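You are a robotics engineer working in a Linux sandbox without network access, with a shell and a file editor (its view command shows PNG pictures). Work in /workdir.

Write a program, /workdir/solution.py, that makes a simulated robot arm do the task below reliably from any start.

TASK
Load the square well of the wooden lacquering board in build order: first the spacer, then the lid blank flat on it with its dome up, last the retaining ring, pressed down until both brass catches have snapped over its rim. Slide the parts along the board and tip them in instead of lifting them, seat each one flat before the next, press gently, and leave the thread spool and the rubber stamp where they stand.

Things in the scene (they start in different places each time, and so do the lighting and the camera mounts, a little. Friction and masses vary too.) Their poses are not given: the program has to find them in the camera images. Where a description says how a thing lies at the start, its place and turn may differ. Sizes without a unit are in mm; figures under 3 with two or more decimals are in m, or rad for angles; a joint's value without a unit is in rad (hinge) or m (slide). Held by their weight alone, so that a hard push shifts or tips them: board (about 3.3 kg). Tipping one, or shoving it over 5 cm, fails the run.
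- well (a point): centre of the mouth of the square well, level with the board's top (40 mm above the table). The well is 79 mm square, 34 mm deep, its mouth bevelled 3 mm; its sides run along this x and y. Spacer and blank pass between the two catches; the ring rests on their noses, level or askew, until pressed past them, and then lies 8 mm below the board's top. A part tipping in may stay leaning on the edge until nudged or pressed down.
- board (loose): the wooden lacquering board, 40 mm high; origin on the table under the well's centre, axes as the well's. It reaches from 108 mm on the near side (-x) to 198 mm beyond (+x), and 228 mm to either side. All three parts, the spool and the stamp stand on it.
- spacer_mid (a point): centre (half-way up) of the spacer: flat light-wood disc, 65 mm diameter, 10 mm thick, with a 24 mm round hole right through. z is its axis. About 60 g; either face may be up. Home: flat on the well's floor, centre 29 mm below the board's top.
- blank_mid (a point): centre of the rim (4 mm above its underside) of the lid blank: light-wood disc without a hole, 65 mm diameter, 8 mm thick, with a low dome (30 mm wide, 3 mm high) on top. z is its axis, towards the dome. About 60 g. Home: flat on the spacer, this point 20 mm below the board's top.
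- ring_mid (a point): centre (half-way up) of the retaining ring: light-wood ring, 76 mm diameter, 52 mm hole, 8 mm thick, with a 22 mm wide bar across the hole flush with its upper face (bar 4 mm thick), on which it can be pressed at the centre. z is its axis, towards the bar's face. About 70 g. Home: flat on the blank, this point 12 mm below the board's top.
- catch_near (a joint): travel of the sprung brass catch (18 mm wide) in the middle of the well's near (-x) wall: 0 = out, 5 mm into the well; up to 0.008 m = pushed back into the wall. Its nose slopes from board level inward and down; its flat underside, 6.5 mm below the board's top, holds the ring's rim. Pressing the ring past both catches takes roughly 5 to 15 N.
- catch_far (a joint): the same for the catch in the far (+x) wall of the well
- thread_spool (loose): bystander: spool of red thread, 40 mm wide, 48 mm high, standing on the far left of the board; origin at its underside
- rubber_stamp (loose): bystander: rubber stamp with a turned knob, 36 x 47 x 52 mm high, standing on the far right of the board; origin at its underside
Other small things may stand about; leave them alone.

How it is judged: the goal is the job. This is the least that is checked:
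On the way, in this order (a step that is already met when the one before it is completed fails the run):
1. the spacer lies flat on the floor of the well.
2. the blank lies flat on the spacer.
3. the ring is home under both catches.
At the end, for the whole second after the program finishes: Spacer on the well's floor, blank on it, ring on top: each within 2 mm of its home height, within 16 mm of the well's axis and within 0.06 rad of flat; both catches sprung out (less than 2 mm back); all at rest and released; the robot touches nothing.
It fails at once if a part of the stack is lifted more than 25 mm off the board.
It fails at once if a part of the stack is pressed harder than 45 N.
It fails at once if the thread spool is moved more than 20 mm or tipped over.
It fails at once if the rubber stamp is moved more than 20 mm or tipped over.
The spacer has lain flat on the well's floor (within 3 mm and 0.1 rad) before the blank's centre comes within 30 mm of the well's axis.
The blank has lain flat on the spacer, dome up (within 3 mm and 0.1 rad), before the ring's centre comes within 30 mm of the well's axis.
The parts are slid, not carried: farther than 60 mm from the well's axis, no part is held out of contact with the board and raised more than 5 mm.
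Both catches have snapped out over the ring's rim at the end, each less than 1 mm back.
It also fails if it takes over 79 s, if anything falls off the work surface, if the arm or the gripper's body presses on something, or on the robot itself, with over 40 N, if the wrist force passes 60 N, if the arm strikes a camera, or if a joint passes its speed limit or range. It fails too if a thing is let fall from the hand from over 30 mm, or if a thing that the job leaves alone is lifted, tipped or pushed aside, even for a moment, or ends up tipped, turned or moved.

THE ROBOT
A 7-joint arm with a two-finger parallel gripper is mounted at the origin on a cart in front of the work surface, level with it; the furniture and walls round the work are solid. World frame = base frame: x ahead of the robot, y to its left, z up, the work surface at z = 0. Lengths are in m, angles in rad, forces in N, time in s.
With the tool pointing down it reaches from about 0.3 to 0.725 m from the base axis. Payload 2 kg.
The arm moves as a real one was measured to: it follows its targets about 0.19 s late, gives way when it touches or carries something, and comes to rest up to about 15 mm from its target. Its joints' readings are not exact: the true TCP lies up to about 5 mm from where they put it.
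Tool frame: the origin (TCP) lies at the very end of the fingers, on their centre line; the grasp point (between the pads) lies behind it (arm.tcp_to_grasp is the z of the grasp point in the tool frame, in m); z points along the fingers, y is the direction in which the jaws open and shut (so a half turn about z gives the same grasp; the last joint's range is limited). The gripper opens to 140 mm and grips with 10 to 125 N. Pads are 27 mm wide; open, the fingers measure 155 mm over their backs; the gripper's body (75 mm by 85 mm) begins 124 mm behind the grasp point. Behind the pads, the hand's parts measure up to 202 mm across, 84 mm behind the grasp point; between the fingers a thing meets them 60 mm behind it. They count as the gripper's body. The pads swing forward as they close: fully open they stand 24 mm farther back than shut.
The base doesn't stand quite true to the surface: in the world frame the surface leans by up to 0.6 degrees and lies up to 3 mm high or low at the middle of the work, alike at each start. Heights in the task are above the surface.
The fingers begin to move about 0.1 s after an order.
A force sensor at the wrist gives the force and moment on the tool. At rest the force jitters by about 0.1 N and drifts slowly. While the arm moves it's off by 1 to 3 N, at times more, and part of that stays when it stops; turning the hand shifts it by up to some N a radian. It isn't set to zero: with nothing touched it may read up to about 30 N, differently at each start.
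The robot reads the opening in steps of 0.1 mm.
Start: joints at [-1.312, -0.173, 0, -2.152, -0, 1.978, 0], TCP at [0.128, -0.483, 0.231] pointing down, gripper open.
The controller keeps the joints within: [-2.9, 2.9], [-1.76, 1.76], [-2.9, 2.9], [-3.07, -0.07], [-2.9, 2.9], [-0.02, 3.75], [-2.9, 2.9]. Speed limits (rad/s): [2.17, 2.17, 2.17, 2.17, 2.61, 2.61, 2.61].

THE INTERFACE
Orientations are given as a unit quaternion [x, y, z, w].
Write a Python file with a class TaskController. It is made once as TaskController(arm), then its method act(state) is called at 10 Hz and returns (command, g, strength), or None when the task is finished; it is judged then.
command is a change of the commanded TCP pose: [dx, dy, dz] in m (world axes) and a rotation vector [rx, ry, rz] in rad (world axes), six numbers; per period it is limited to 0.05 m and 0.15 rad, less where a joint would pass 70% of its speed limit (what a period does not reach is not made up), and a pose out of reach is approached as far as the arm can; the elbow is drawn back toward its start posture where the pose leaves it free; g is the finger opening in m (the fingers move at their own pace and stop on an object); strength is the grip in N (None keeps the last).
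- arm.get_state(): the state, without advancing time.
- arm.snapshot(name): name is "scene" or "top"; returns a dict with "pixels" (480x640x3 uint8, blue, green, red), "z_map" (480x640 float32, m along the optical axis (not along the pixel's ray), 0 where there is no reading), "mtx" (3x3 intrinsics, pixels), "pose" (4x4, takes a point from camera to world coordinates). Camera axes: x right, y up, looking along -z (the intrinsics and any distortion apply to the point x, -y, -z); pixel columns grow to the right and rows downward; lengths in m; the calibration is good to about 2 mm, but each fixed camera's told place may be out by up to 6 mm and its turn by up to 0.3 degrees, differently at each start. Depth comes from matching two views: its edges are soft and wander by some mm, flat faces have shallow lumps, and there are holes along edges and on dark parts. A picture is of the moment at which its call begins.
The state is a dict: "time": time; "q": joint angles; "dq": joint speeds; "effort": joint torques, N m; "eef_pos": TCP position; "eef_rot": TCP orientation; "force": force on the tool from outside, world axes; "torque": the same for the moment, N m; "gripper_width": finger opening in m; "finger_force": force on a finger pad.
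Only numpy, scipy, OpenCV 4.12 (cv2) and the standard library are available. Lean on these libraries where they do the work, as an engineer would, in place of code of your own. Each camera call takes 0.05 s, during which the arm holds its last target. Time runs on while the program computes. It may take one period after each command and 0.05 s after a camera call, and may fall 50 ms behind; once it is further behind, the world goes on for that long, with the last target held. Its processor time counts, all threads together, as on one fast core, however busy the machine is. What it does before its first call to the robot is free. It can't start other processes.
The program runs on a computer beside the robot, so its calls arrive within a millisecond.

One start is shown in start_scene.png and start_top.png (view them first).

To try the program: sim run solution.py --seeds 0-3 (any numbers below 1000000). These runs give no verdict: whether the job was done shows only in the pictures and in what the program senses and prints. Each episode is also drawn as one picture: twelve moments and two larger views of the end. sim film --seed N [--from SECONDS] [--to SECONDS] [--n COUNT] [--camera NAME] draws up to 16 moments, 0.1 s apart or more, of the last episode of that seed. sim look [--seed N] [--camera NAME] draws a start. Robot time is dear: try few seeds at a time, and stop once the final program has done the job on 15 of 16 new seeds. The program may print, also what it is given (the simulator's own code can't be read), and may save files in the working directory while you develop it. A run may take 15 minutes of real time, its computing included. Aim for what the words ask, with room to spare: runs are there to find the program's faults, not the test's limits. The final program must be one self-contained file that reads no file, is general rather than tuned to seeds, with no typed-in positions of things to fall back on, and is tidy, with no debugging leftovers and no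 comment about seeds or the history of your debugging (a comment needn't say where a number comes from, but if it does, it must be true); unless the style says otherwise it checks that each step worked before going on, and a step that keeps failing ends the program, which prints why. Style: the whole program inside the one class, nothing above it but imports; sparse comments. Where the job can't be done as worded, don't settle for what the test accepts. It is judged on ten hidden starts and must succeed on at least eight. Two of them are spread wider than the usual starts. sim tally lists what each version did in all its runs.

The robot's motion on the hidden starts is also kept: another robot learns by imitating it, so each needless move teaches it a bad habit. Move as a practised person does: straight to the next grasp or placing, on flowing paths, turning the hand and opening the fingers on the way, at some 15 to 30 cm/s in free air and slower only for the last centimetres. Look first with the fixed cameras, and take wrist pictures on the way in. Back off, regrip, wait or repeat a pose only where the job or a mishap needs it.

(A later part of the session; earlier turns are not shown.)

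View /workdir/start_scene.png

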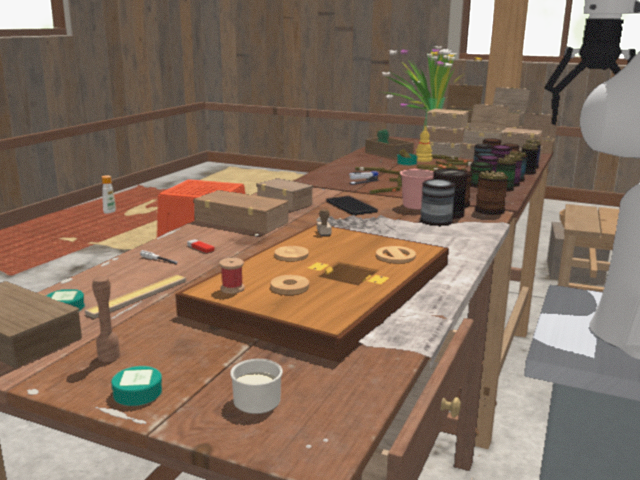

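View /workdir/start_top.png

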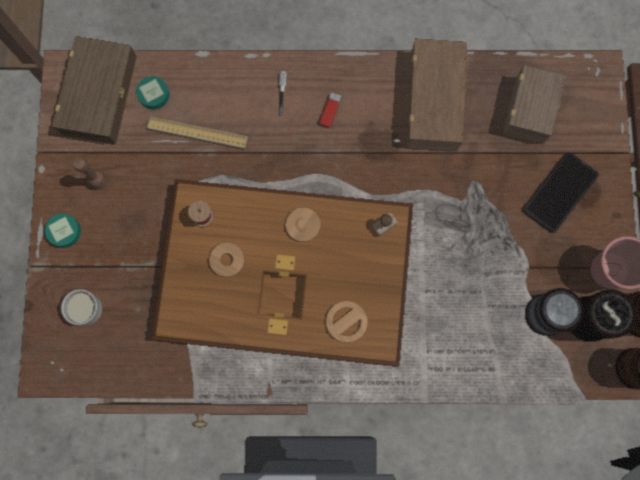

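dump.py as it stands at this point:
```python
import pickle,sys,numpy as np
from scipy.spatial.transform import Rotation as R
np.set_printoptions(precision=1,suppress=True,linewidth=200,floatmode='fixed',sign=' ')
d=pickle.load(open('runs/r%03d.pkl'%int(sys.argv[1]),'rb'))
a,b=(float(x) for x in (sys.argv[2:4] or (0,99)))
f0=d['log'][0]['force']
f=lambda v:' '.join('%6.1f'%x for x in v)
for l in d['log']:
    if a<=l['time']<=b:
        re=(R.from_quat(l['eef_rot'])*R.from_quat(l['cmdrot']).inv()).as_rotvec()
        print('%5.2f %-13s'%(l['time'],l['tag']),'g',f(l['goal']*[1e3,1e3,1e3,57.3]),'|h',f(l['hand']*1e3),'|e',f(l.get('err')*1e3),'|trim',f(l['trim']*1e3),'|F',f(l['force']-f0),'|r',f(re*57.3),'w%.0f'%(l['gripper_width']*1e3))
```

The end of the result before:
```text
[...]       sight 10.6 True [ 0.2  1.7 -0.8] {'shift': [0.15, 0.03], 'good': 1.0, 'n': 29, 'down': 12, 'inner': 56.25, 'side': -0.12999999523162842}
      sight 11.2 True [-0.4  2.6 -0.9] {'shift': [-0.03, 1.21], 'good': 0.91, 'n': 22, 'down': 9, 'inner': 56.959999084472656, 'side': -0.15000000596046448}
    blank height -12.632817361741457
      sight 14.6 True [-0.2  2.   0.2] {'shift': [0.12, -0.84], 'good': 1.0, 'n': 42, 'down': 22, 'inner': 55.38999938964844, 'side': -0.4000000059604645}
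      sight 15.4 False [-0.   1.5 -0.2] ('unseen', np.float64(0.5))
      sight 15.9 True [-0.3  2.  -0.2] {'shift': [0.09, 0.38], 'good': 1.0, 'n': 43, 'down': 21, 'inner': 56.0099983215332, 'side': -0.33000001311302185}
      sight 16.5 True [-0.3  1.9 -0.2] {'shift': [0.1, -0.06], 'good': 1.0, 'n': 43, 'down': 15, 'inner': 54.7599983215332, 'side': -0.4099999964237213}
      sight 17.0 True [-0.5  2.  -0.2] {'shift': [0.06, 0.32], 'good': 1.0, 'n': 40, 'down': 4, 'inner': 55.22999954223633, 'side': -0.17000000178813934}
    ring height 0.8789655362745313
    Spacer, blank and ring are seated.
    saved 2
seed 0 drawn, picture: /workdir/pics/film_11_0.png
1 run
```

```bash
cd /workdir; python3 dump.py 2 14 23 | cut -c1-165; sim film --seed 0 --from 17 --to 21.5 --n 16
```

View /workdir/pics/film_11_0.png

```text
14.01 land ring     g  -45.1   38.0   46.9   -6.2 |h   -6.5    7.9   25.5 |e    0.5   -2.7    0.4 |trim   -0.8   -1.1   -0.3 |F   -4.8   -3.0    1.2 |r   -0.5    0.1
14.11 land ring     g  -66.7   56.2   47.8   -9.2 |h  -16.3   15.7   36.3 |e    0.3   -2.2   -0.7 |trim   -0.8   -1.4   -0.4 |F   -4.0   -2.6    1.4 |r   -0.5    0.4
14.21 land ring     g  -86.2   72.7   44.3  -11.9 |h  -31.3   27.8   44.8 |e   -0.4   -1.1   -1.6 |trim   -0.8   -1.6   -0.7 |F   -3.3   -2.6    1.2 |r   -0.4    1.8
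14.31 land ring     g -100.7   84.8   37.5  -13.9 |h  -50.3   44.7   49.3 |e   -1.4   -1.2   -2.1 |trim   -1.0   -1.8   -1.0 |F   -4.8   -0.9    1.6 |r   -0.4    1.4
14.41 land ring     g -109.4   92.2   28.7  -15.1 |h  -72.0   62.4   48.8 |e   -0.6   -1.2   -2.0 |trim   -1.1   -1.9   -1.2 |F   -3.5   -1.6    0.6 |r   -0.5    1.2
14.51 land ring     g -112.9   95.1   19.1  -15.6 |h  -90.6   77.2   43.7 |e    0.1   -0.9   -1.4 |trim   -1.1   -2.1   -1.4 |F   -4.9    0.2    2.2 |r   -0.8    0.2
14.61 land ring     g -113.1   95.3    9.0  -15.7 |h -104.2   86.4   36.6 |e    1.1    0.0   -0.6 |trim   -0.9   -2.1   -1.5 |F   -5.3   -0.6    0.9 |r    0.6   -0.1
14.76 land ring     g -113.1   95.3    3.5  -15.7 |h -114.1   92.4   22.1 |e    2.0    1.6   -0.0 |trim   -0.7   -1.8   -1.5 |F   -5.2   -0.3    0.0 |r    0.7    0.6
14.86 land ring     g -113.1   95.3    1.5  -15.7 |h -115.0   93.2   13.9 |e    1.9    1.8    0.0 |trim   -0.4   -1.6   -1.5 |F   -5.2   -1.4   -1.0 |r    0.6    0.7
14.96 land ring     g -113.1   95.3   -0.5  -15.7 |h -113.5   93.8    6.8 |e    0.4    1.3    0.0 |trim   -0.3   -1.4   -1.5 |F   -4.5   -1.1    0.1 |r    0.5    0.4
15.06 land ring     g -113.1   95.3   -2.5  -15.7 |h -112.5   94.2    2.0 |e   -0.5    1.0    0.0 |trim   -0.4   -1.3   -1.5 |F   -4.3   -0.7    0.1 |r    0.5    0.4
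15.16 slide ring    g -110.5   94.6    2.5  -15.7 |h -112.0   93.9    0.0 |e   -0.8    0.9    0.0 |trim   -0.5   -1.1   -1.5 |F  -10.7   -1.1   11.7 |r    0.2   -1.0
15.26 slide ring    g -104.1   92.8    2.5  -15.7 |h -112.0   93.9    0.1 |e   -0.8    0.9   -0.0 |trim   -0.6   -1.0   -1.5 |F  -10.4   -0.8   11.5 |r    0.3   -1.8
15.36 slide ring    g  -99.1   90.8    2.5  -15.0 |h -111.9   93.6    0.6 |e   -0.2    1.1    0.2 |trim   -0.7   -0.9   -1.5 |F   -4.8   -0.9   -0.6 |r    0.4   -0.9
15.51 slide ring    g  -94.4   86.8    2.5  -11.3 |h -105.7   90.7    1.6 |e    0.4    2.3    0.9 |trim   -0.6   -0.5   -1.4 |F   -4.1   -1.3    0.2 |r    0.2   -1.0
15.61 slide ring    g  -85.0   83.9    2.5   -9.8 |h -101.2   89.1    1.0 |e    1.2    2.0    1.5 |trim   -0.5   -0.2   -1.2 |F   -4.1   -1.1    0.1 |r    0.3   -1.5
15.71 slide ring    g  -74.0   83.5    2.5  -11.9 |h  -96.8   88.0    0.7 |e    0.3    0.6    1.8 |trim   -0.4   -0.2   -0.9 |F   -4.3   -0.9    0.8 |r    0.5   -1.7
15.81 slide ring    g  -64.9   84.8    2.5  -16.2 |h  -90.2   86.4    1.2 |e   -1.3   -0.5    1.3 |trim   -0.6   -0.2   -0.7 |F   -5.2   -0.8    0.2 |r    0.8   -1.6
15.91 slide ring    g  -58.2   86.7    2.5  -21.1 |h  -81.5   85.0    1.8 |e   -0.5   -0.8    0.6 |trim   -0.7   -0.3   -0.6 |F   -4.1   -0.6   -1.1 |r    0.7   -1.4
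16.06 slide ring    g  -53.0   88.8    2.5  -26.1 |h  -68.2   85.0    2.1 |e    1.2   -0.1    0.4 |trim   -0.5   -0.4   -0.6 |F   -3.2   -1.8    0.6 |r    0.7   -1.2
16.16 slide ring    g  -48.4   90.9    2.5  -31.2 |h  -62.2   86.7    1.7 |e    2.5   -0.2    0.8 |trim   -0.2   -0.4   -0.5 |F   -4.1   -0.9    0.3 |r    0.7   -1.0
16.26 slide ring    g  -44.1   92.9    2.5  -36.2 |h  -56.7   88.4    1.6 |e    1.2   -0.4    0.9 |trim    0.0   -0.4   -0.3 |F   -3.4   -1.1   -0.7 |r    0.8   -1.0
16.36 slide ring    g  -40.0   94.8    2.5  -41.3 |h  -51.4   89.9    1.7 |e   -0.3   -0.4    0.7 |trim   -0.0   -0.5   -0.2 |F   -2.5   -1.4   -0.5 |r    0.8   -1.0
16.46 slide ring    g  -36.0   96.5    2.5  -46.4 |h  -46.3   91.3    2.0 |e   -0.8    0.1    0.5 |trim   -0.1   -0.5   -0.1 |F   -3.7   -0.9    0.6 |r    0.9   -1.1
16.61 slide ring    g  -31.9   98.0    2.5  -51.5 |h  -40.3   93.6    2.0 |e   -0.6    0.8    0.5 |trim   -0.2   -0.4   -0.1 |F   -2.1   -0.1   -0.1 |r    0.9   -1.1
16.71 slide ring    g  -27.7   99.2    2.5  -56.6 |h  -37.4   95.0    1.9 |e    0.6    1.1    0.6 |trim   -0.1   -0.2    0.0 |F   -2.4    0.9   -0.0 |r    0.9   -1.1
16.81 slide ring    g  -23.5  100.2    2.5  -61.7 |h  -34.3   96.6    1.9 |e    0.5    0.7    0.6 |trim   -0.1   -0.1    0.1 |F   -1.4    0.5    0.6 |r    1.0   -1.1
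16.91 slide ring    g  -19.3  100.8    2.5  -66.8 |h  -30.6   98.2    2.2 |e   -0.0    0.2    0.3 |trim   -0.1   -0.1    0.1 |F   -0.6    0.1   -0.4 |r    1.0   -1.1
17.01 slide ring    g  -15.0  100.9    2.5  -71.9 |h  -26.6   99.7    2.5 |e   -0.0   -0.1    0.0 |trim   -0.1   -0.1    0.1 |F   -0.3   -0.6    0.3 |r    1.0   -1.1
17.16 slide ring    g  -10.8  100.8    2.5  -77.0 |h  -20.6  101.1    2.6 |e    0.3   -0.3   -0.1 |trim   -0.0   -0.1    0.1 |F   -0.3    1.2    0.8 |r    0.9   -1.1
17.26 slide ring    g   -6.5  100.2    2.5  -82.1 |h  -17.3  101.1    2.3 |e    1.3   -0.1    0.2 |trim    0.2   -0.2    0.1 |F    0.1   -0.0    0.2 |r    0.9   -1.1
17.36 slide ring    g   -2.7   99.1    2.5  -86.7 |h  -13.4  100.4    2.3 |e    0.6    0.5    0.2 |trim    0.3   -0.1    0.2 |F    0.2   -0.7   -0.4 |r    0.8   -1.1
17.46 slide ring    g    0.0   96.8    2.5  -90.0 |h   -9.3   99.9    2.4 |e   -0.2    0.7    0.1 |trim    0.2    0.0    0.2 |F    1.2   -0.1   -1.0 |r    0.6   -1.0
17.56 slide ring    g    0.0   90.8    2.5  -90.0 |h   -5.3   99.9    2.5 |e   -0.1    0.0   -0.0 |trim    0.2    0.0    0.2 |F    1.3    0.7   -1.6 |r    0.1   -0.1
17.66 slide ring    g    0.0   84.9    2.5  -90.0 |h   -1.8   99.3    2.4 |e   -0.2   -0.8    0.1 |trim    0.2   -0.1    0.2 |F    1.8    1.0    0.3 |r   -0.2    0.8
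17.76 slide ring    g    0.0   79.0    2.5  -90.0 |h    0.0   95.8    2.3 |e   -0.1   -0.7    0.2 |trim    0.2   -0.2    0.2 |F    1.1   -0.3   -0.1 |r   -0.2    0.8
17.86 slide ring    g    0.0   73.0    2.5  -90.0 |h    0.9   90.0    2.2 |e   -0.9   -0.9    0.3 |trim    0.1   -0.3    0.3 |F    2.9   -0.1   -0.1 |r   -0.3    0.8
17.96 slide ring    g    0.0   67.1    2.5  -90.0 |h    0.5   84.1    2.4 |e   -0.5   -1.0    0.1 |trim   -0.0   -0.5    0.3 |F    1.8    0.3    0.8 |r   -0.2    0.8
18.06 slide ring    g    0.0   61.2    2.5  -90.0 |h   -0.3   78.6    2.6 |e    0.3   -1.4   -0.1 |trim    0.0   -0.7    0.3 |F    2.1   -0.5    0.1 |r   -0.1    0.8
18.16 slide ring    g    0.0   55.2    2.5  -90.0 |h   -0.8   72.9    3.1 |e    0.8   -1.6   -0.6 |trim    0.1   -0.9    0.2 |F    1.9   -0.7   -0.2 |r   -0.1    0.8
18.26 slide ring    g    0.0   49.8    2.5  -90.0 |h   -0.7   66.4    3.5 |e    0.7   -1.1   -1.0 |trim    0.2   -1.0    0.0 |F    3.0   -0.3   -0.5 |r   -0.1    0.7
18.36 slide ring    g    0.0   46.8    2.5  -90.0 |h   -0.2   60.7    3.8 |e    0.2   -1.3   -1.3 |trim    0.3   -1.2   -0.1 |F    2.6    0.5    1.1 |r    0.0    0.6
18.46 press ring    g    0.0   46.5    5.6  -90.0 |h   -0.7   55.1    3.2 |e    0.7   -1.5   -0.7 |trim    0.4   -1.4   -0.2 |F    2.4   -0.3   -0.3 |r    0.1   -0.5
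18.56 press ring    g    0.0   42.5   12.7  -90.0 |h   -0.7   50.1    2.7 |e    0.7   -1.2   -0.2 |trim    0.4   -1.6   -0.3 |F    1.7   -0.3    0.2 |r    0.2   -0.3
18.66 press ring    g    0.0   34.7   17.6  -90.0 |h    0.0   47.4    3.6 |e   -0.0   -0.7   -0.2 |trim    0.4   -1.7   -0.3 |F    2.8    2.3   -1.3 |r    0.1   -0.7
18.76 press ring    g    0.0   25.7   19.8  -90.0 |h    3.7   47.2    8.8 |e   -3.7   -1.9   -1.1 |trim   -0.1   -2.0   -0.5 |F    4.1    1.1    0.6 |r   -0.3   -1.2
18.86 press ring    g    0.0   16.5   19.7  -90.0 |h    5.0   44.0   15.4 |e   -4.0   -3.9   -1.3 |trim   -0.6   -2.5   -0.6 |F    4.6    6.1    1.8 |r   -0.3   -1.3
18.96 press ring    g    0.0    7.6   17.2  -90.0 |h    5.2   40.8   21.1 |e   -4.0   -4.0   -2.9 |trim   -1.2   -3.1   -1.0 |F    4.3    7.0    3.5 |r   -0.1   -0.1
19.06 press ring    g    0.0    7.6   14.2  -90.0 |h    5.8   36.3   25.4 |e   -4.0   -4.0    0.0 |trim   -1.8   -3.6   -1.0 |F    3.9    5.0    4.7 |r   -0.0   -0.4
19.16 press ring    g    0.0    7.6   11.2  -90.0 |h    7.6   30.5   27.1 |e   -4.0   -4.0    0.0 |trim   -2.3   -4.2   -1.0 |F    3.8    9.2   10.7 |r    0.4   -0.8
19.26 press ring    g    0.0    7.6    8.2  -90.0 |h    9.7   29.3   27.9 |e   -4.0   -4.0    0.0 |trim   -2.9   -4.7   -1.0 |F    4.1    9.1    9.3 |r    0.6   -1.2
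19.36 press ring    g    0.0    7.6    5.2  -90.0 |h   10.0   29.5   27.6 |e   -4.0   -4.0    0.0 |trim   -3.4   -5.3   -1.0 |F    4.4   10.2    9.4 |r    0.6   -1.3
19.46 press ring    g    0.0    7.6    2.2  -90.0 |h   10.5   29.8   27.0 |e   -4.0   -4.0    0.0 |trim   -4.0   -5.9   -1.0 |F    4.8   11.4   11.0 |r    0.6   -1.5
19.56 press ring    g    0.0    7.6   -0.8  -90.0 |h   10.8   30.5   26.1 |e   -4.0   -4.0    0.0 |trim   -4.6   -6.4   -1.0 |F    5.3   11.6   11.6 |r    0.7   -1.7
19.66 press ring    g    0.0    7.6   -3.8  -90.0 |h   10.8   31.5   24.8 |e   -4.0   -4.0    0.0 |trim   -5.1   -7.0   -1.0 |F    4.9   12.9   12.3 |r    0.7   -1.9
19.76 press ring    g    0.0    7.6   -6.8  -90.0 |h   10.7   32.3   22.9 |e   -4.0   -4.0    0.0 |trim   -5.7   -7.5   -1.0 |F    5.0   11.9   11.7 |r    0.8   -2.0
19.86 press ring    g    0.0    7.6   -9.8  -90.0 |h   10.0   32.0   19.5 |e   -4.0   -4.0    0.0 |trim   -6.2   -8.1   -1.0 |F    5.0   10.5    9.5 |r    0.7   -2.0
19.96 press ring    g    0.0    7.6  -12.8  -90.0 |h    8.4   30.9   14.4 |e   -4.0   -4.0    0.0 |trim   -6.8   -8.7   -1.0 |F    5.5   10.0    8.5 |r    0.7   -1.8
20.06 press ring    g    0.0    7.6  -15.8  -90.0 |h    5.1   28.8    7.3 |e   -4.0   -4.0    0.0 |trim   -7.4   -9.2   -1.0 |F    5.3    8.8    3.1 |r    0.8   -1.4
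20.16 withdraw      g    0.0    7.6    3.5  -90.0 |h    3.1   26.0    0.9 |e   -3.1   -4.0    0.0 |trim   -7.8   -9.8   -1.0 |F   -1.7   13.6   17.7 |r    1.1   -2.4
20.26 withdraw      g    0.0    7.6   10.8  -90.0 |h    2.9   25.6    1.0 |e   -2.9   -4.0   -0.1 |trim   -8.2  -10.3   -1.0 |F    3.5   10.2   10.8 |r    1.4   -2.3
20.36 withdraw      g    0.0    7.6   23.2  -90.0 |h    2.0   25.4    2.2 |e   -2.0   -4.0   -0.5 |trim   -8.5  -10.9   -1.1 |F    5.3    7.7    0.5 |r    1.6   -2.0
20.46 withdraw      g    0.0    7.6   40.4  -90.0 |h    1.3   23.4    8.3 |e   -1.3   -4.0   -2.6 |trim   -8.7  -11.5   -1.5 |F    5.3    6.7    1.0 |r    1.7   -1.7
20.56 withdraw      g    0.0    7.6   57.7  -90.0 |h    0.9   18.6   18.9 |e   -0.9   -4.0   -4.0 |trim   -8.8  -12.0   -2.0 |F    4.7    3.5    0.7 |r    1.5   -1.8
20.66 withdraw      g    0.0    7.6   70.0  -90.0 |h   -1.3   10.0   32.1 |e    1.3   -2.4   -3.7 |trim   -8.6  -12.4   -2.6 |F    3.3   -1.1   -1.0 |r    0.6   -1.7
20.76 withdraw      g    0.0    7.6   77.4  -90.0 |h   -5.7    1.0   45.6 |e    4.0    4.0    0.0 |trim   -8.0  -11.8   -2.6 |F    1.0   -1.7   -1.8 |r    0.1   -1.2
20.86 withdraw      g    0.0    7.6   80.0  -90.0 |h   -8.5   -3.1   58.0 |e    4.0    4.0    3.4 |trim   -7.5  -11.2   -2.1 |F    2.1   -2.0    0.5 |r    0.1   -1.0
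20.96 withdraw      g    0.0    7.6   80.0  -90.0 |h   -9.3   -3.3   68.0 |e    4.0    4.0    4.0 |trim   -6.9  -10.7   -1.5 |F    2.3   -1.4    0.4 |r    0.1   -0.9
21.06 withdraw      g    0.0    7.6   80.0  -90.0 |h   -8.6   -2.9   75.1 |e    4.0    4.0    3.0 |trim   -6.4  -10.1   -1.1 |F    2.1   -1.5    0.4 |r    0.2    0.1
picture: /workdir/pics/part_1_0.png
```

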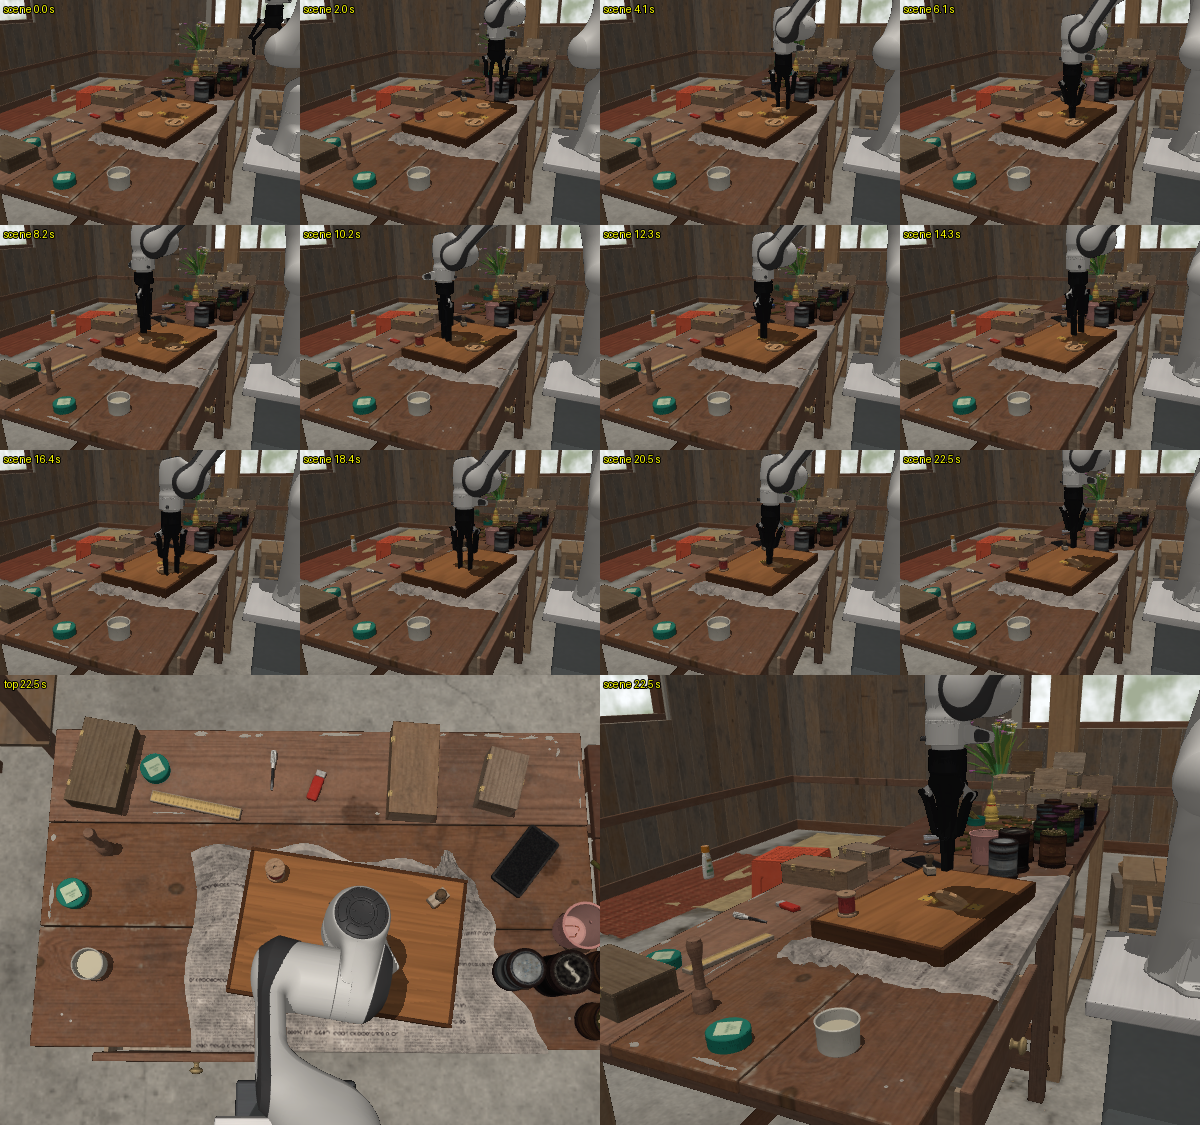

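View /workdir/pics/part_1_0.png

```bash
cd /workdir; python3 -c "
import cv2;print(cv2.imread('pics/part_1_0.png').shape)"; python3 dump.py 2 2 6.5 | cut -c1-165;  python3 dump.py 2 11 13.5 | cut -c1-165; sim tally | tail -3
```

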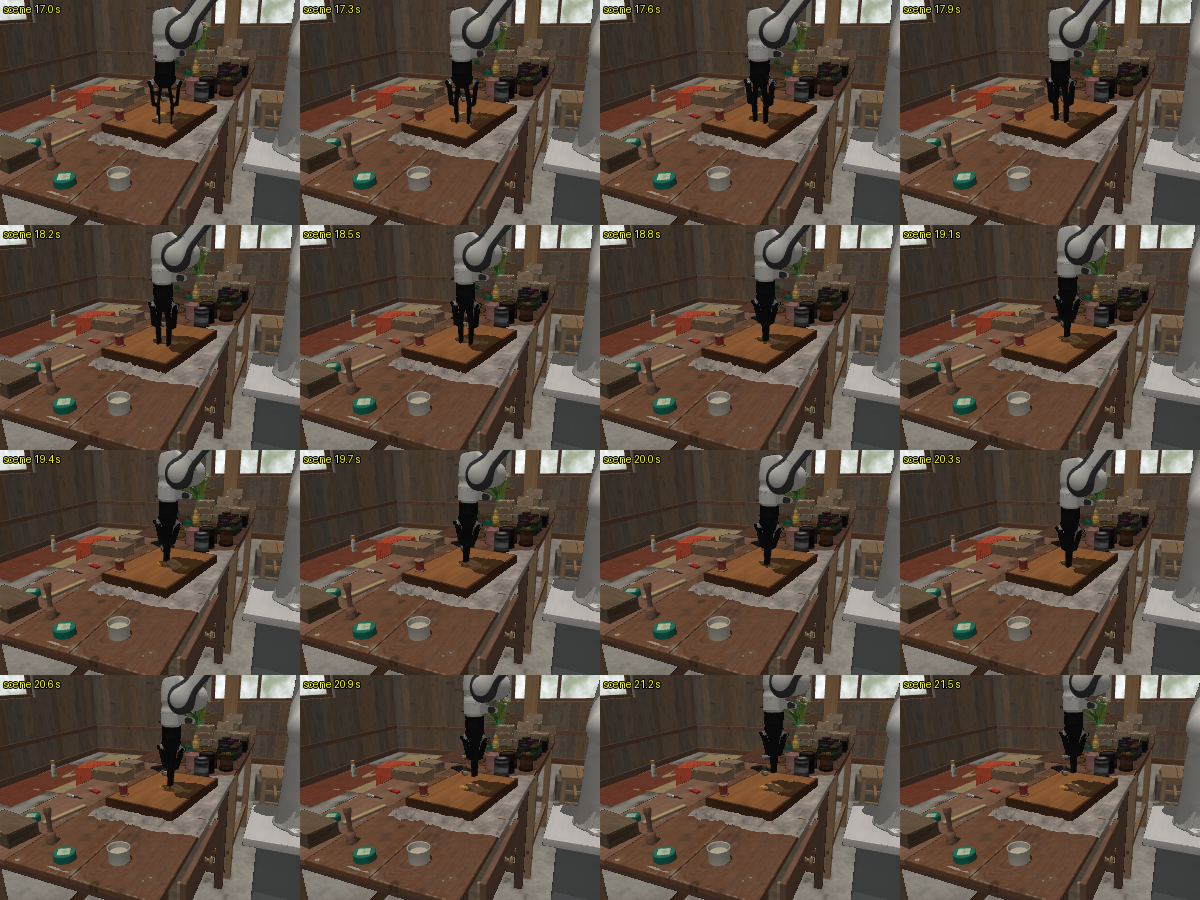

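```text
(900, 1200, 3)
 2.01 land spacer   g   20.2 -176.7   21.6  -80.0 |h   -8.0 -206.0   52.6 |e    0.8    2.0   -2.8 |trim    0.9   -0.1   -1.5 |F    2.8   -0.8    0.1 |r    0.4    0.1
 2.11 land spacer   g   21.5 -175.4   13.6  -80.1 |h    6.5 -191.8   40.6 |e   -0.0    1.4   -2.2 |trim    0.9    0.1   -1.8 |F    2.1    0.3    0.3 |r    0.7    0.0
 2.21 land spacer   g   21.5 -175.4    8.2  -80.1 |h   17.4 -180.4   28.4 |e   -0.6   -0.0   -0.6 |trim    0.8    0.1   -1.9 |F    0.8    0.1   -0.2 |r    1.2    0.2
 2.36 land spacer   g   21.5 -175.4    6.2  -80.1 |h   22.8 -173.6   13.5 |e   -0.7   -1.4    0.0 |trim    0.7   -0.1   -1.9 |F    1.4    0.4   -1.3 |r    1.3    0.4
 2.46 land spacer   g   21.5 -175.4    4.2  -80.1 |h   23.1 -174.0    7.8 |e   -1.0   -1.0    0.0 |trim    0.6   -0.2   -1.9 |F    1.6   -0.3   -0.9 |r    0.2    0.8
 2.56 land spacer   g   21.5 -175.4    2.2  -80.1 |h   22.8 -175.2    5.0 |e   -0.9    0.1    0.0 |trim    0.5   -0.2   -1.9 |F    1.3   -0.6   -0.0 |r    0.2    0.7
 2.66 land spacer   g   21.5 -175.4    0.2  -80.1 |h   22.3 -175.6    3.6 |e   -0.6    0.4    0.0 |trim    0.4   -0.2   -1.9 |F    1.5   -0.5   -0.1 |r    0.4    0.5
 2.76 land spacer   g   21.5 -175.4   -1.8  -80.1 |h   22.0 -175.6    2.1 |e   -0.4    0.2    0.0 |trim    0.3   -0.1   -1.9 |F    1.6    0.0   -0.5 |r    0.0    0.7
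 2.86 land spacer   g   21.5 -175.4   -3.8  -80.1 |h   22.0 -175.5    0.4 |e   -0.4    0.1    0.0 |trim    0.3   -0.1   -1.9 |F    1.3   -0.6    0.1 |r   -0.3    0.8
 2.96 slide spacer  g   21.0 -172.6    2.5  -80.1 |h   22.4 -175.9    0.0 |e   -0.6    0.1    0.0 |trim    0.2   -0.1   -1.9 |F   -1.9    2.0    7.7 |r   -0.5   -0.5
 3.06 slide spacer  g   19.9 -166.0    2.5  -80.1 |h   22.4 -175.9    0.1 |e   -0.7    0.1   -0.1 |trim    0.1   -0.1   -1.9 |F   -1.7    0.8    5.9 |r   -0.4    0.1
 3.16 slide spacer  g   18.9 -158.7    2.5  -79.6 |h   21.9 -174.9    0.4 |e   -0.3    0.1    0.3 |trim    0.1   -0.1   -1.9 |F    1.2   -1.2   -0.6 |r    0.1    1.1
 3.31 slide spacer  g   17.4 -147.0    2.5  -78.5 |h   19.1 -167.3    0.4 |e    1.1   -0.1    2.1 |trim    0.2   -0.1   -1.6 |F    1.9   -1.2   -0.4 |r    0.3    1.2
 3.41 slide spacer  g   14.6 -133.1    2.5  -78.4 |h   17.9 -161.4    0.5 |e    1.3    1.3    2.0 |trim    0.4    0.1   -1.3 |F    0.6   -1.5   -0.1 |r    0.4    1.2
 3.51 slide spacer  g   11.8 -121.1    2.5  -78.9 |h   17.7 -153.3    1.0 |e    0.5    0.8    1.5 |trim    0.5    0.2   -1.1 |F    1.8   -1.0   -1.1 |r    0.4    1.2
 3.61 slide spacer  g    9.1 -110.8    2.5  -80.1 |h   16.6 -141.0    1.7 |e   -0.1   -1.8    0.8 |trim    0.5   -0.0   -1.0 |F    1.2   -0.3   -1.9 |r    0.4    1.1
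 3.71 slide spacer  g    6.3 -102.3    2.5  -82.1 |h   14.6 -127.6    2.2 |e   -0.8   -1.9    0.3 |trim    0.3   -0.3   -1.0 |F    1.3   -1.1   -0.2 |r    0.3    1.2
 3.86 slide spacer  g    3.3  -95.8    2.5  -85.4 |h   10.0 -112.5    2.6 |e   -0.4   -0.4   -0.1 |trim    0.3   -0.4   -1.0 |F    1.7    0.2   -0.3 |r    0.1    1.2
 3.96 slide spacer  g    0.3  -91.9    2.5  -89.6 |h    7.2 -106.6    2.7 |e   -0.3    2.6   -0.2 |trim    0.2   -0.0   -1.0 |F    1.3   -0.0   -0.5 |r    0.0    1.3
 4.06 slide spacer  g   -0.0  -86.6    2.5  -90.0 |h    4.4 -101.3    2.5 |e    0.3    2.5   -0.0 |trim    0.3    0.3   -1.0 |F    1.8   -1.3    1.1 |r   -0.2    1.2
 4.16 slide spacer  g   -0.0  -80.6    2.5  -90.0 |h    1.8  -96.0    2.5 |e    0.6    1.4    0.0 |trim    0.4    0.5   -1.0 |F    1.9   -3.0   -0.3 |r    0.1    0.8
 4.26 slide spacer  g   -0.0  -74.5    2.5  -90.0 |h   -0.1  -90.2    2.5 |e    0.3   -0.1    0.0 |trim    0.4    0.5   -1.0 |F    2.1   -2.0    0.7 |r    0.2    0.7
 4.36 slide spacer  g   -0.0  -68.5    2.5  -90.0 |h   -0.8  -84.0    2.5 |e    0.8   -0.9    0.0 |trim    0.5    0.4   -1.0 |F    1.9   -1.1   -0.5 |r    0.2    0.7
 4.46 slide spacer  g   -0.0  -62.5    2.5  -90.0 |h   -0.8  -77.9    2.4 |e    0.8   -0.8    0.1 |trim    0.6    0.3   -1.0 |F    2.6   -0.7   -0.4 |r    0.1    0.7
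 4.56 slide spacer  g   -0.0  -56.5    2.5  -90.0 |h   -0.7  -72.6    2.4 |e    0.7   -0.2    0.1 |trim    0.7    0.2   -1.0 |F    2.5   -0.4   -0.3 |r    0.1    0.7
 4.66 slide spacer  g   -0.0  -50.5    2.5  -90.0 |h   -0.5  -67.3    2.4 |e    0.5    0.5    0.1 |trim    0.8    0.3   -0.9 |F    2.5   -1.6   -0.2 |r    0.1    0.7
 4.76 slide spacer  g   -0.0  -44.4    2.5  -90.0 |h   -0.5  -61.4    2.0 |e    0.5    0.7    0.5 |trim    0.9    0.4   -0.9 |F    1.9   -1.6   -0.0 |r    0.1    0.7
 4.86 slide spacer  g   -0.0  -39.1    2.5  -90.0 |h   -0.5  -55.0    1.6 |e    0.5    0.3    0.9 |trim    0.9    0.5   -0.8 |F    2.5   -1.5   -0.4 |r    0.1    0.7
 4.96 press spacer  g   -0.0  -32.0    2.5  -90.0 |h   -0.4  -48.6    1.4 |e    0.4   -0.1    1.1 |trim    1.0    0.4   -0.6 |F    2.3   -0.9    0.1 |r    0.2    0.7
 5.06 press spacer  g   -0.0  -23.6    2.2  -90.0 |h   -0.0  -42.6    1.4 |e    0.0   -0.2    1.1 |trim    1.0    0.4   -0.5 |F    2.2   -1.5   -0.7 |r    0.2    0.8
 5.16 press spacer  g   -0.0  -15.2    1.5  -90.0 |h    0.4  -36.6    1.4 |e   -0.4   -0.4    1.0 |trim    0.9    0.4   -0.3 |F    1.1   -1.9   -1.4 |r    0.3    0.8
 5.26 press spacer  g   -0.0   -7.1   -0.6  -90.0 |h    0.6  -29.1    1.4 |e   -0.6   -0.3    0.9 |trim    0.9    0.3   -0.2 |F    2.4   -1.9    0.0 |r    0.5    0.7
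 5.36 press spacer  g   -0.0   -1.9   -5.5  -90.0 |h    0.6  -20.5    1.3 |e   -0.6   -0.5    0.7 |trim    0.8    0.2   -0.1 |F    2.1   -0.8    0.3 |r    0.6    0.5
 5.46 press spacer  g   -0.0   -0.1  -13.3  -90.0 |h    0.7  -11.8    0.6 |e   -0.7   -1.0    0.3 |trim    0.7    0.1   -0.0 |F    1.6   -0.9    0.5 |r    0.5    0.4
 5.56 press spacer  g    0.0    0.0  -18.0  -90.0 |h    0.6   -4.7   -2.1 |e   -0.6   -0.9   -0.0 |trim    0.6   -0.0   -0.0 |F    2.5   -0.2    1.2 |r    0.8    0.7
 5.66 press spacer  g    0.0    0.0  -20.0  -90.0 |h    0.1   -1.2   -7.5 |e   -0.1   -0.2    0.0 |trim    0.6   -0.1   -0.0 |F    2.5   -0.2    0.4 |r    0.9    0.7
 5.76 press spacer  g    0.0    0.0  -22.0  -90.0 |h   -0.1   -0.5  -13.9 |e    0.1    0.4    0.0 |trim    0.6   -0.0   -0.0 |F    2.2   -1.4   -0.2 |r    0.5    0.5
 5.86 press spacer  g    0.0    0.0  -24.0  -90.0 |h    0.1   -0.5  -18.2 |e   -0.1    0.5    0.0 |trim    0.6    0.1   -0.0 |F    2.3   -1.2   -0.4 |r    0.5    0.5
 5.96 press spacer  g    0.0    0.0  -26.0  -90.0 |h    0.2   -0.2  -20.9 |e   -0.2    0.2    0.0 |trim    0.6    0.1   -0.0 |F    2.5   -0.8   -0.1 |r    0.6    0.6
 6.06 press spacer  g    0.0    0.0  -28.0  -90.0 |h    0.2    0.2  -23.1 |e   -0.2   -0.2    0.0 |trim    0.5    0.1   -0.0 |F    2.4   -0.8   -0.1 |r    0.6    0.6
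 6.16 land blank    g    0.0    0.0  -20.3  -90.0 |h    0.7    0.2  -23.4 |e   -0.7   -0.2    0.0 |trim    0.4    0.1   -0.0 |F    0.4   -0.5    4.1 |r   -0.4   -0.6
 6.26 land blank    g    0.0    0.0  -12.0  -90.0 |h    0.7    0.2  -23.4 |e   -0.7   -0.2    0.0 |trim    0.3    0.0   -0.0 |F    0.3   -0.6    6.0 |r   -0.3   -0.4
 6.36 land blank    g    0.0    0.0    1.6  -90.0 |h    1.0   -0.0  -22.2 |e   -1.0    0.0   -0.2 |trim    0.2    0.0   -0.1 |F    2.3   -0.9   -0.8 |r   -0.4   -0.2
 6.46 land blank    g    0.4    0.3   12.8  -89.5 |h    0.3   -0.6  -17.9 |e   -0.3    0.6    0.1 |trim    0.2    0.1   -0.1 |F    1.9   -1.1   -1.5 |r   -0.7   -0.6
11.06 slide blank   g   92.7    3.5    2.5    5.0 |h   94.0   13.8    2.2 |e    0.4   -0.4    0.3 |trim   -0.1   -1.4   -0.5 |F   -5.2   -2.9    0.2 |r   -0.6    0.9
11.16 slide blank   g   91.7    0.4    2.5    0.5 |h   93.4   10.6    2.1 |e   -0.1   -0.1    0.3 |trim   -0.1   -1.4   -0.5 |F   -6.5   -2.2   -0.5 |r   -0.6    0.9
11.31 slide blank   g   86.5   -0.0    2.5    0.0 |h   92.6    4.3    2.3 |e   -0.3    0.8    0.2 |trim   -0.1   -1.3   -0.4 |F   -5.6   -3.6    0.2 |r   -0.6    1.1
11.41 slide blank   g   80.4   -0.0    2.5    0.0 |h   91.7    1.4    2.4 |e   -0.1    0.1    0.1 |trim   -0.2   -1.3   -0.4 |F   -4.5   -3.7   -1.2 |r    0.5    1.0
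11.51 slide blank   g   74.4    0.0    2.5    0.0 |h   89.7   -0.5    2.3 |e   -0.9    0.9    0.1 |trim   -0.3   -1.1   -0.4 |F   -4.5   -2.6   -1.1 |r    0.6    0.9
11.61 slide blank   g   68.4    0.0    2.5    0.0 |h   85.3   -1.1    2.3 |e   -0.7    1.3    0.2 |trim   -0.4   -0.9   -0.4 |F   -5.3   -2.6    0.1 |r    0.5    0.9
11.71 slide blank   g   62.4    0.0    2.5    0.0 |h   79.6   -1.2    2.4 |e   -1.1    1.2    0.1 |trim   -0.5   -0.8   -0.4 |F   -5.1   -2.4    0.2 |r    0.6    0.9
11.81 slide blank   g   56.4    0.0    2.5    0.0 |h   73.5   -0.8    2.6 |e   -0.9    0.8   -0.1 |trim   -0.7   -0.6   -0.4 |F   -5.3   -2.4    0.3 |r    0.6    0.9
11.91 slide blank   g   50.4    0.0    2.5    0.0 |h   67.4   -0.3    3.0 |e   -0.8    0.3   -0.5 |trim   -0.8   -0.6   -0.4 |F   -4.3   -2.2    0.6 |r    0.6    0.8
12.01 slide blank   g   44.4    0.0    2.5    0.0 |h   61.1   -0.0    3.3 |e   -0.5    0.0   -0.8 |trim   -0.9   -0.6   -0.5 |F   -5.2   -2.5   -0.8 |r    0.7    0.9
12.11 slide blank   g   39.1    0.0    2.5    0.0 |h   54.7    0.0    3.1 |e   -0.1   -0.0   -0.6 |trim   -0.9   -0.6   -0.6 |F   -4.9   -2.3   -0.1 |r    0.7    0.9
12.21 press blank   g   31.9    0.0    2.5    0.0 |h   48.3    0.0    2.7 |e    0.4   -0.0   -0.2 |trim   -0.8   -0.6   -0.6 |F   -5.2   -2.6    0.3 |r    0.8    0.9
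12.31 press blank   g   23.4    0.0    2.3    0.0 |h   42.7    0.0    2.5 |e    0.1   -0.0   -0.0 |trim   -0.8   -0.6   -0.6 |F   -4.7   -2.2    0.1 |r    0.9    0.9
12.41 press blank   g   14.9    0.0    1.8    0.0 |h   36.7   -0.1    2.6 |e    0.2    0.1   -0.1 |trim   -0.8   -0.6   -0.7 |F   -5.4   -1.5   -0.3 |r    0.9    0.9
12.51 press blank   g    6.6    0.0    0.4    0.0 |h   29.5   -0.4    2.5 |e   -0.2    0.4   -0.1 |trim   -0.8   -0.5   -0.7 |F   -5.1   -0.9   -0.5 |r    0.8    0.9
12.61 press blank   g    1.0    0.0   -2.8    0.0 |h   21.4   -0.6    2.4 |e   -0.5    0.6   -0.2 |trim   -0.9   -0.4   -0.7 |F   -5.5   -1.0    0.2 |r    0.7    0.9
12.71 press blank   g    0.0    0.0   -7.0    0.0 |h   12.6   -0.8    1.4 |e   -0.2    0.8   -0.1 |trim   -0.9   -0.3   -0.7 |F   -5.7   -2.8    0.4 |r    0.3    0.7
12.81 press blank   g    0.0    0.0   -9.0    0.0 |h    5.0   -0.7   -0.7 |e   -0.1    0.7    0.0 |trim   -0.9   -0.2   -0.7 |F   -6.1   -1.6    0.3 |r    0.1    0.7
12.91 press blank   g    0.0    0.0  -11.0    0.0 |h    0.7   -0.6   -4.3 |e   -0.1    0.6    0.0 |trim   -0.9   -0.1   -0.7 |F   -5.5   -2.2   -0.7 |r    0.1    0.5
13.01 press blank   g    0.0    0.0  -13.0    0.0 |h   -0.8   -0.5   -7.4 |e    0.8    0.5    0.0 |trim   -0.8   -0.1   -0.7 |F   -5.2   -2.6   -0.2 |r    0.1    0.5
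13.11 press blank   g    0.0    0.0  -15.0    0.0 |h   -0.7   -0.2   -9.6 |e    0.7    0.2    0.0 |trim   -0.7   -0.0   -0.7 |F   -5.1   -1.7   -0.1 |r    0.1    0.5
13.21 press blank   g    0.0    0.0  -17.0    0.0 |h   -0.5   -0.1  -11.8 |e    0.5    0.1    0.0 |trim   -0.6   -0.0   -0.7 |F   -5.0   -2.2    0.1 |r    0.1    0.5
13.31 press blank   g    0.0    0.0  -19.0    0.0 |h    0.3    0.0  -12.6 |e   -0.3   -0.0    0.0 |trim   -0.7   -0.0   -0.7 |F   -5.8   -2.1    3.1 |r    0.1    0.4
13.41 land ring     g    0.0    0.0   -9.7    0.0 |h    0.4    0.1  -12.6 |e   -0.4   -0.1    0.0 |trim   -0.7   -0.1   -0.7 |F   -6.8   -2.2    4.5 |r    0.1   -0.8
version 3, idrun.py: 1 runs, on seeds 1; peak wrist force 1 N, highest fall 0 mm, largest shift of a thing to be left alone 0 mm
version 4, exp.py: 1 runs, on seeds 0; peak wrist force 25 N, highest fall 4 mm, largest shift of a thing to be left alone 18 mm
The program as it stands hasn't run.
```

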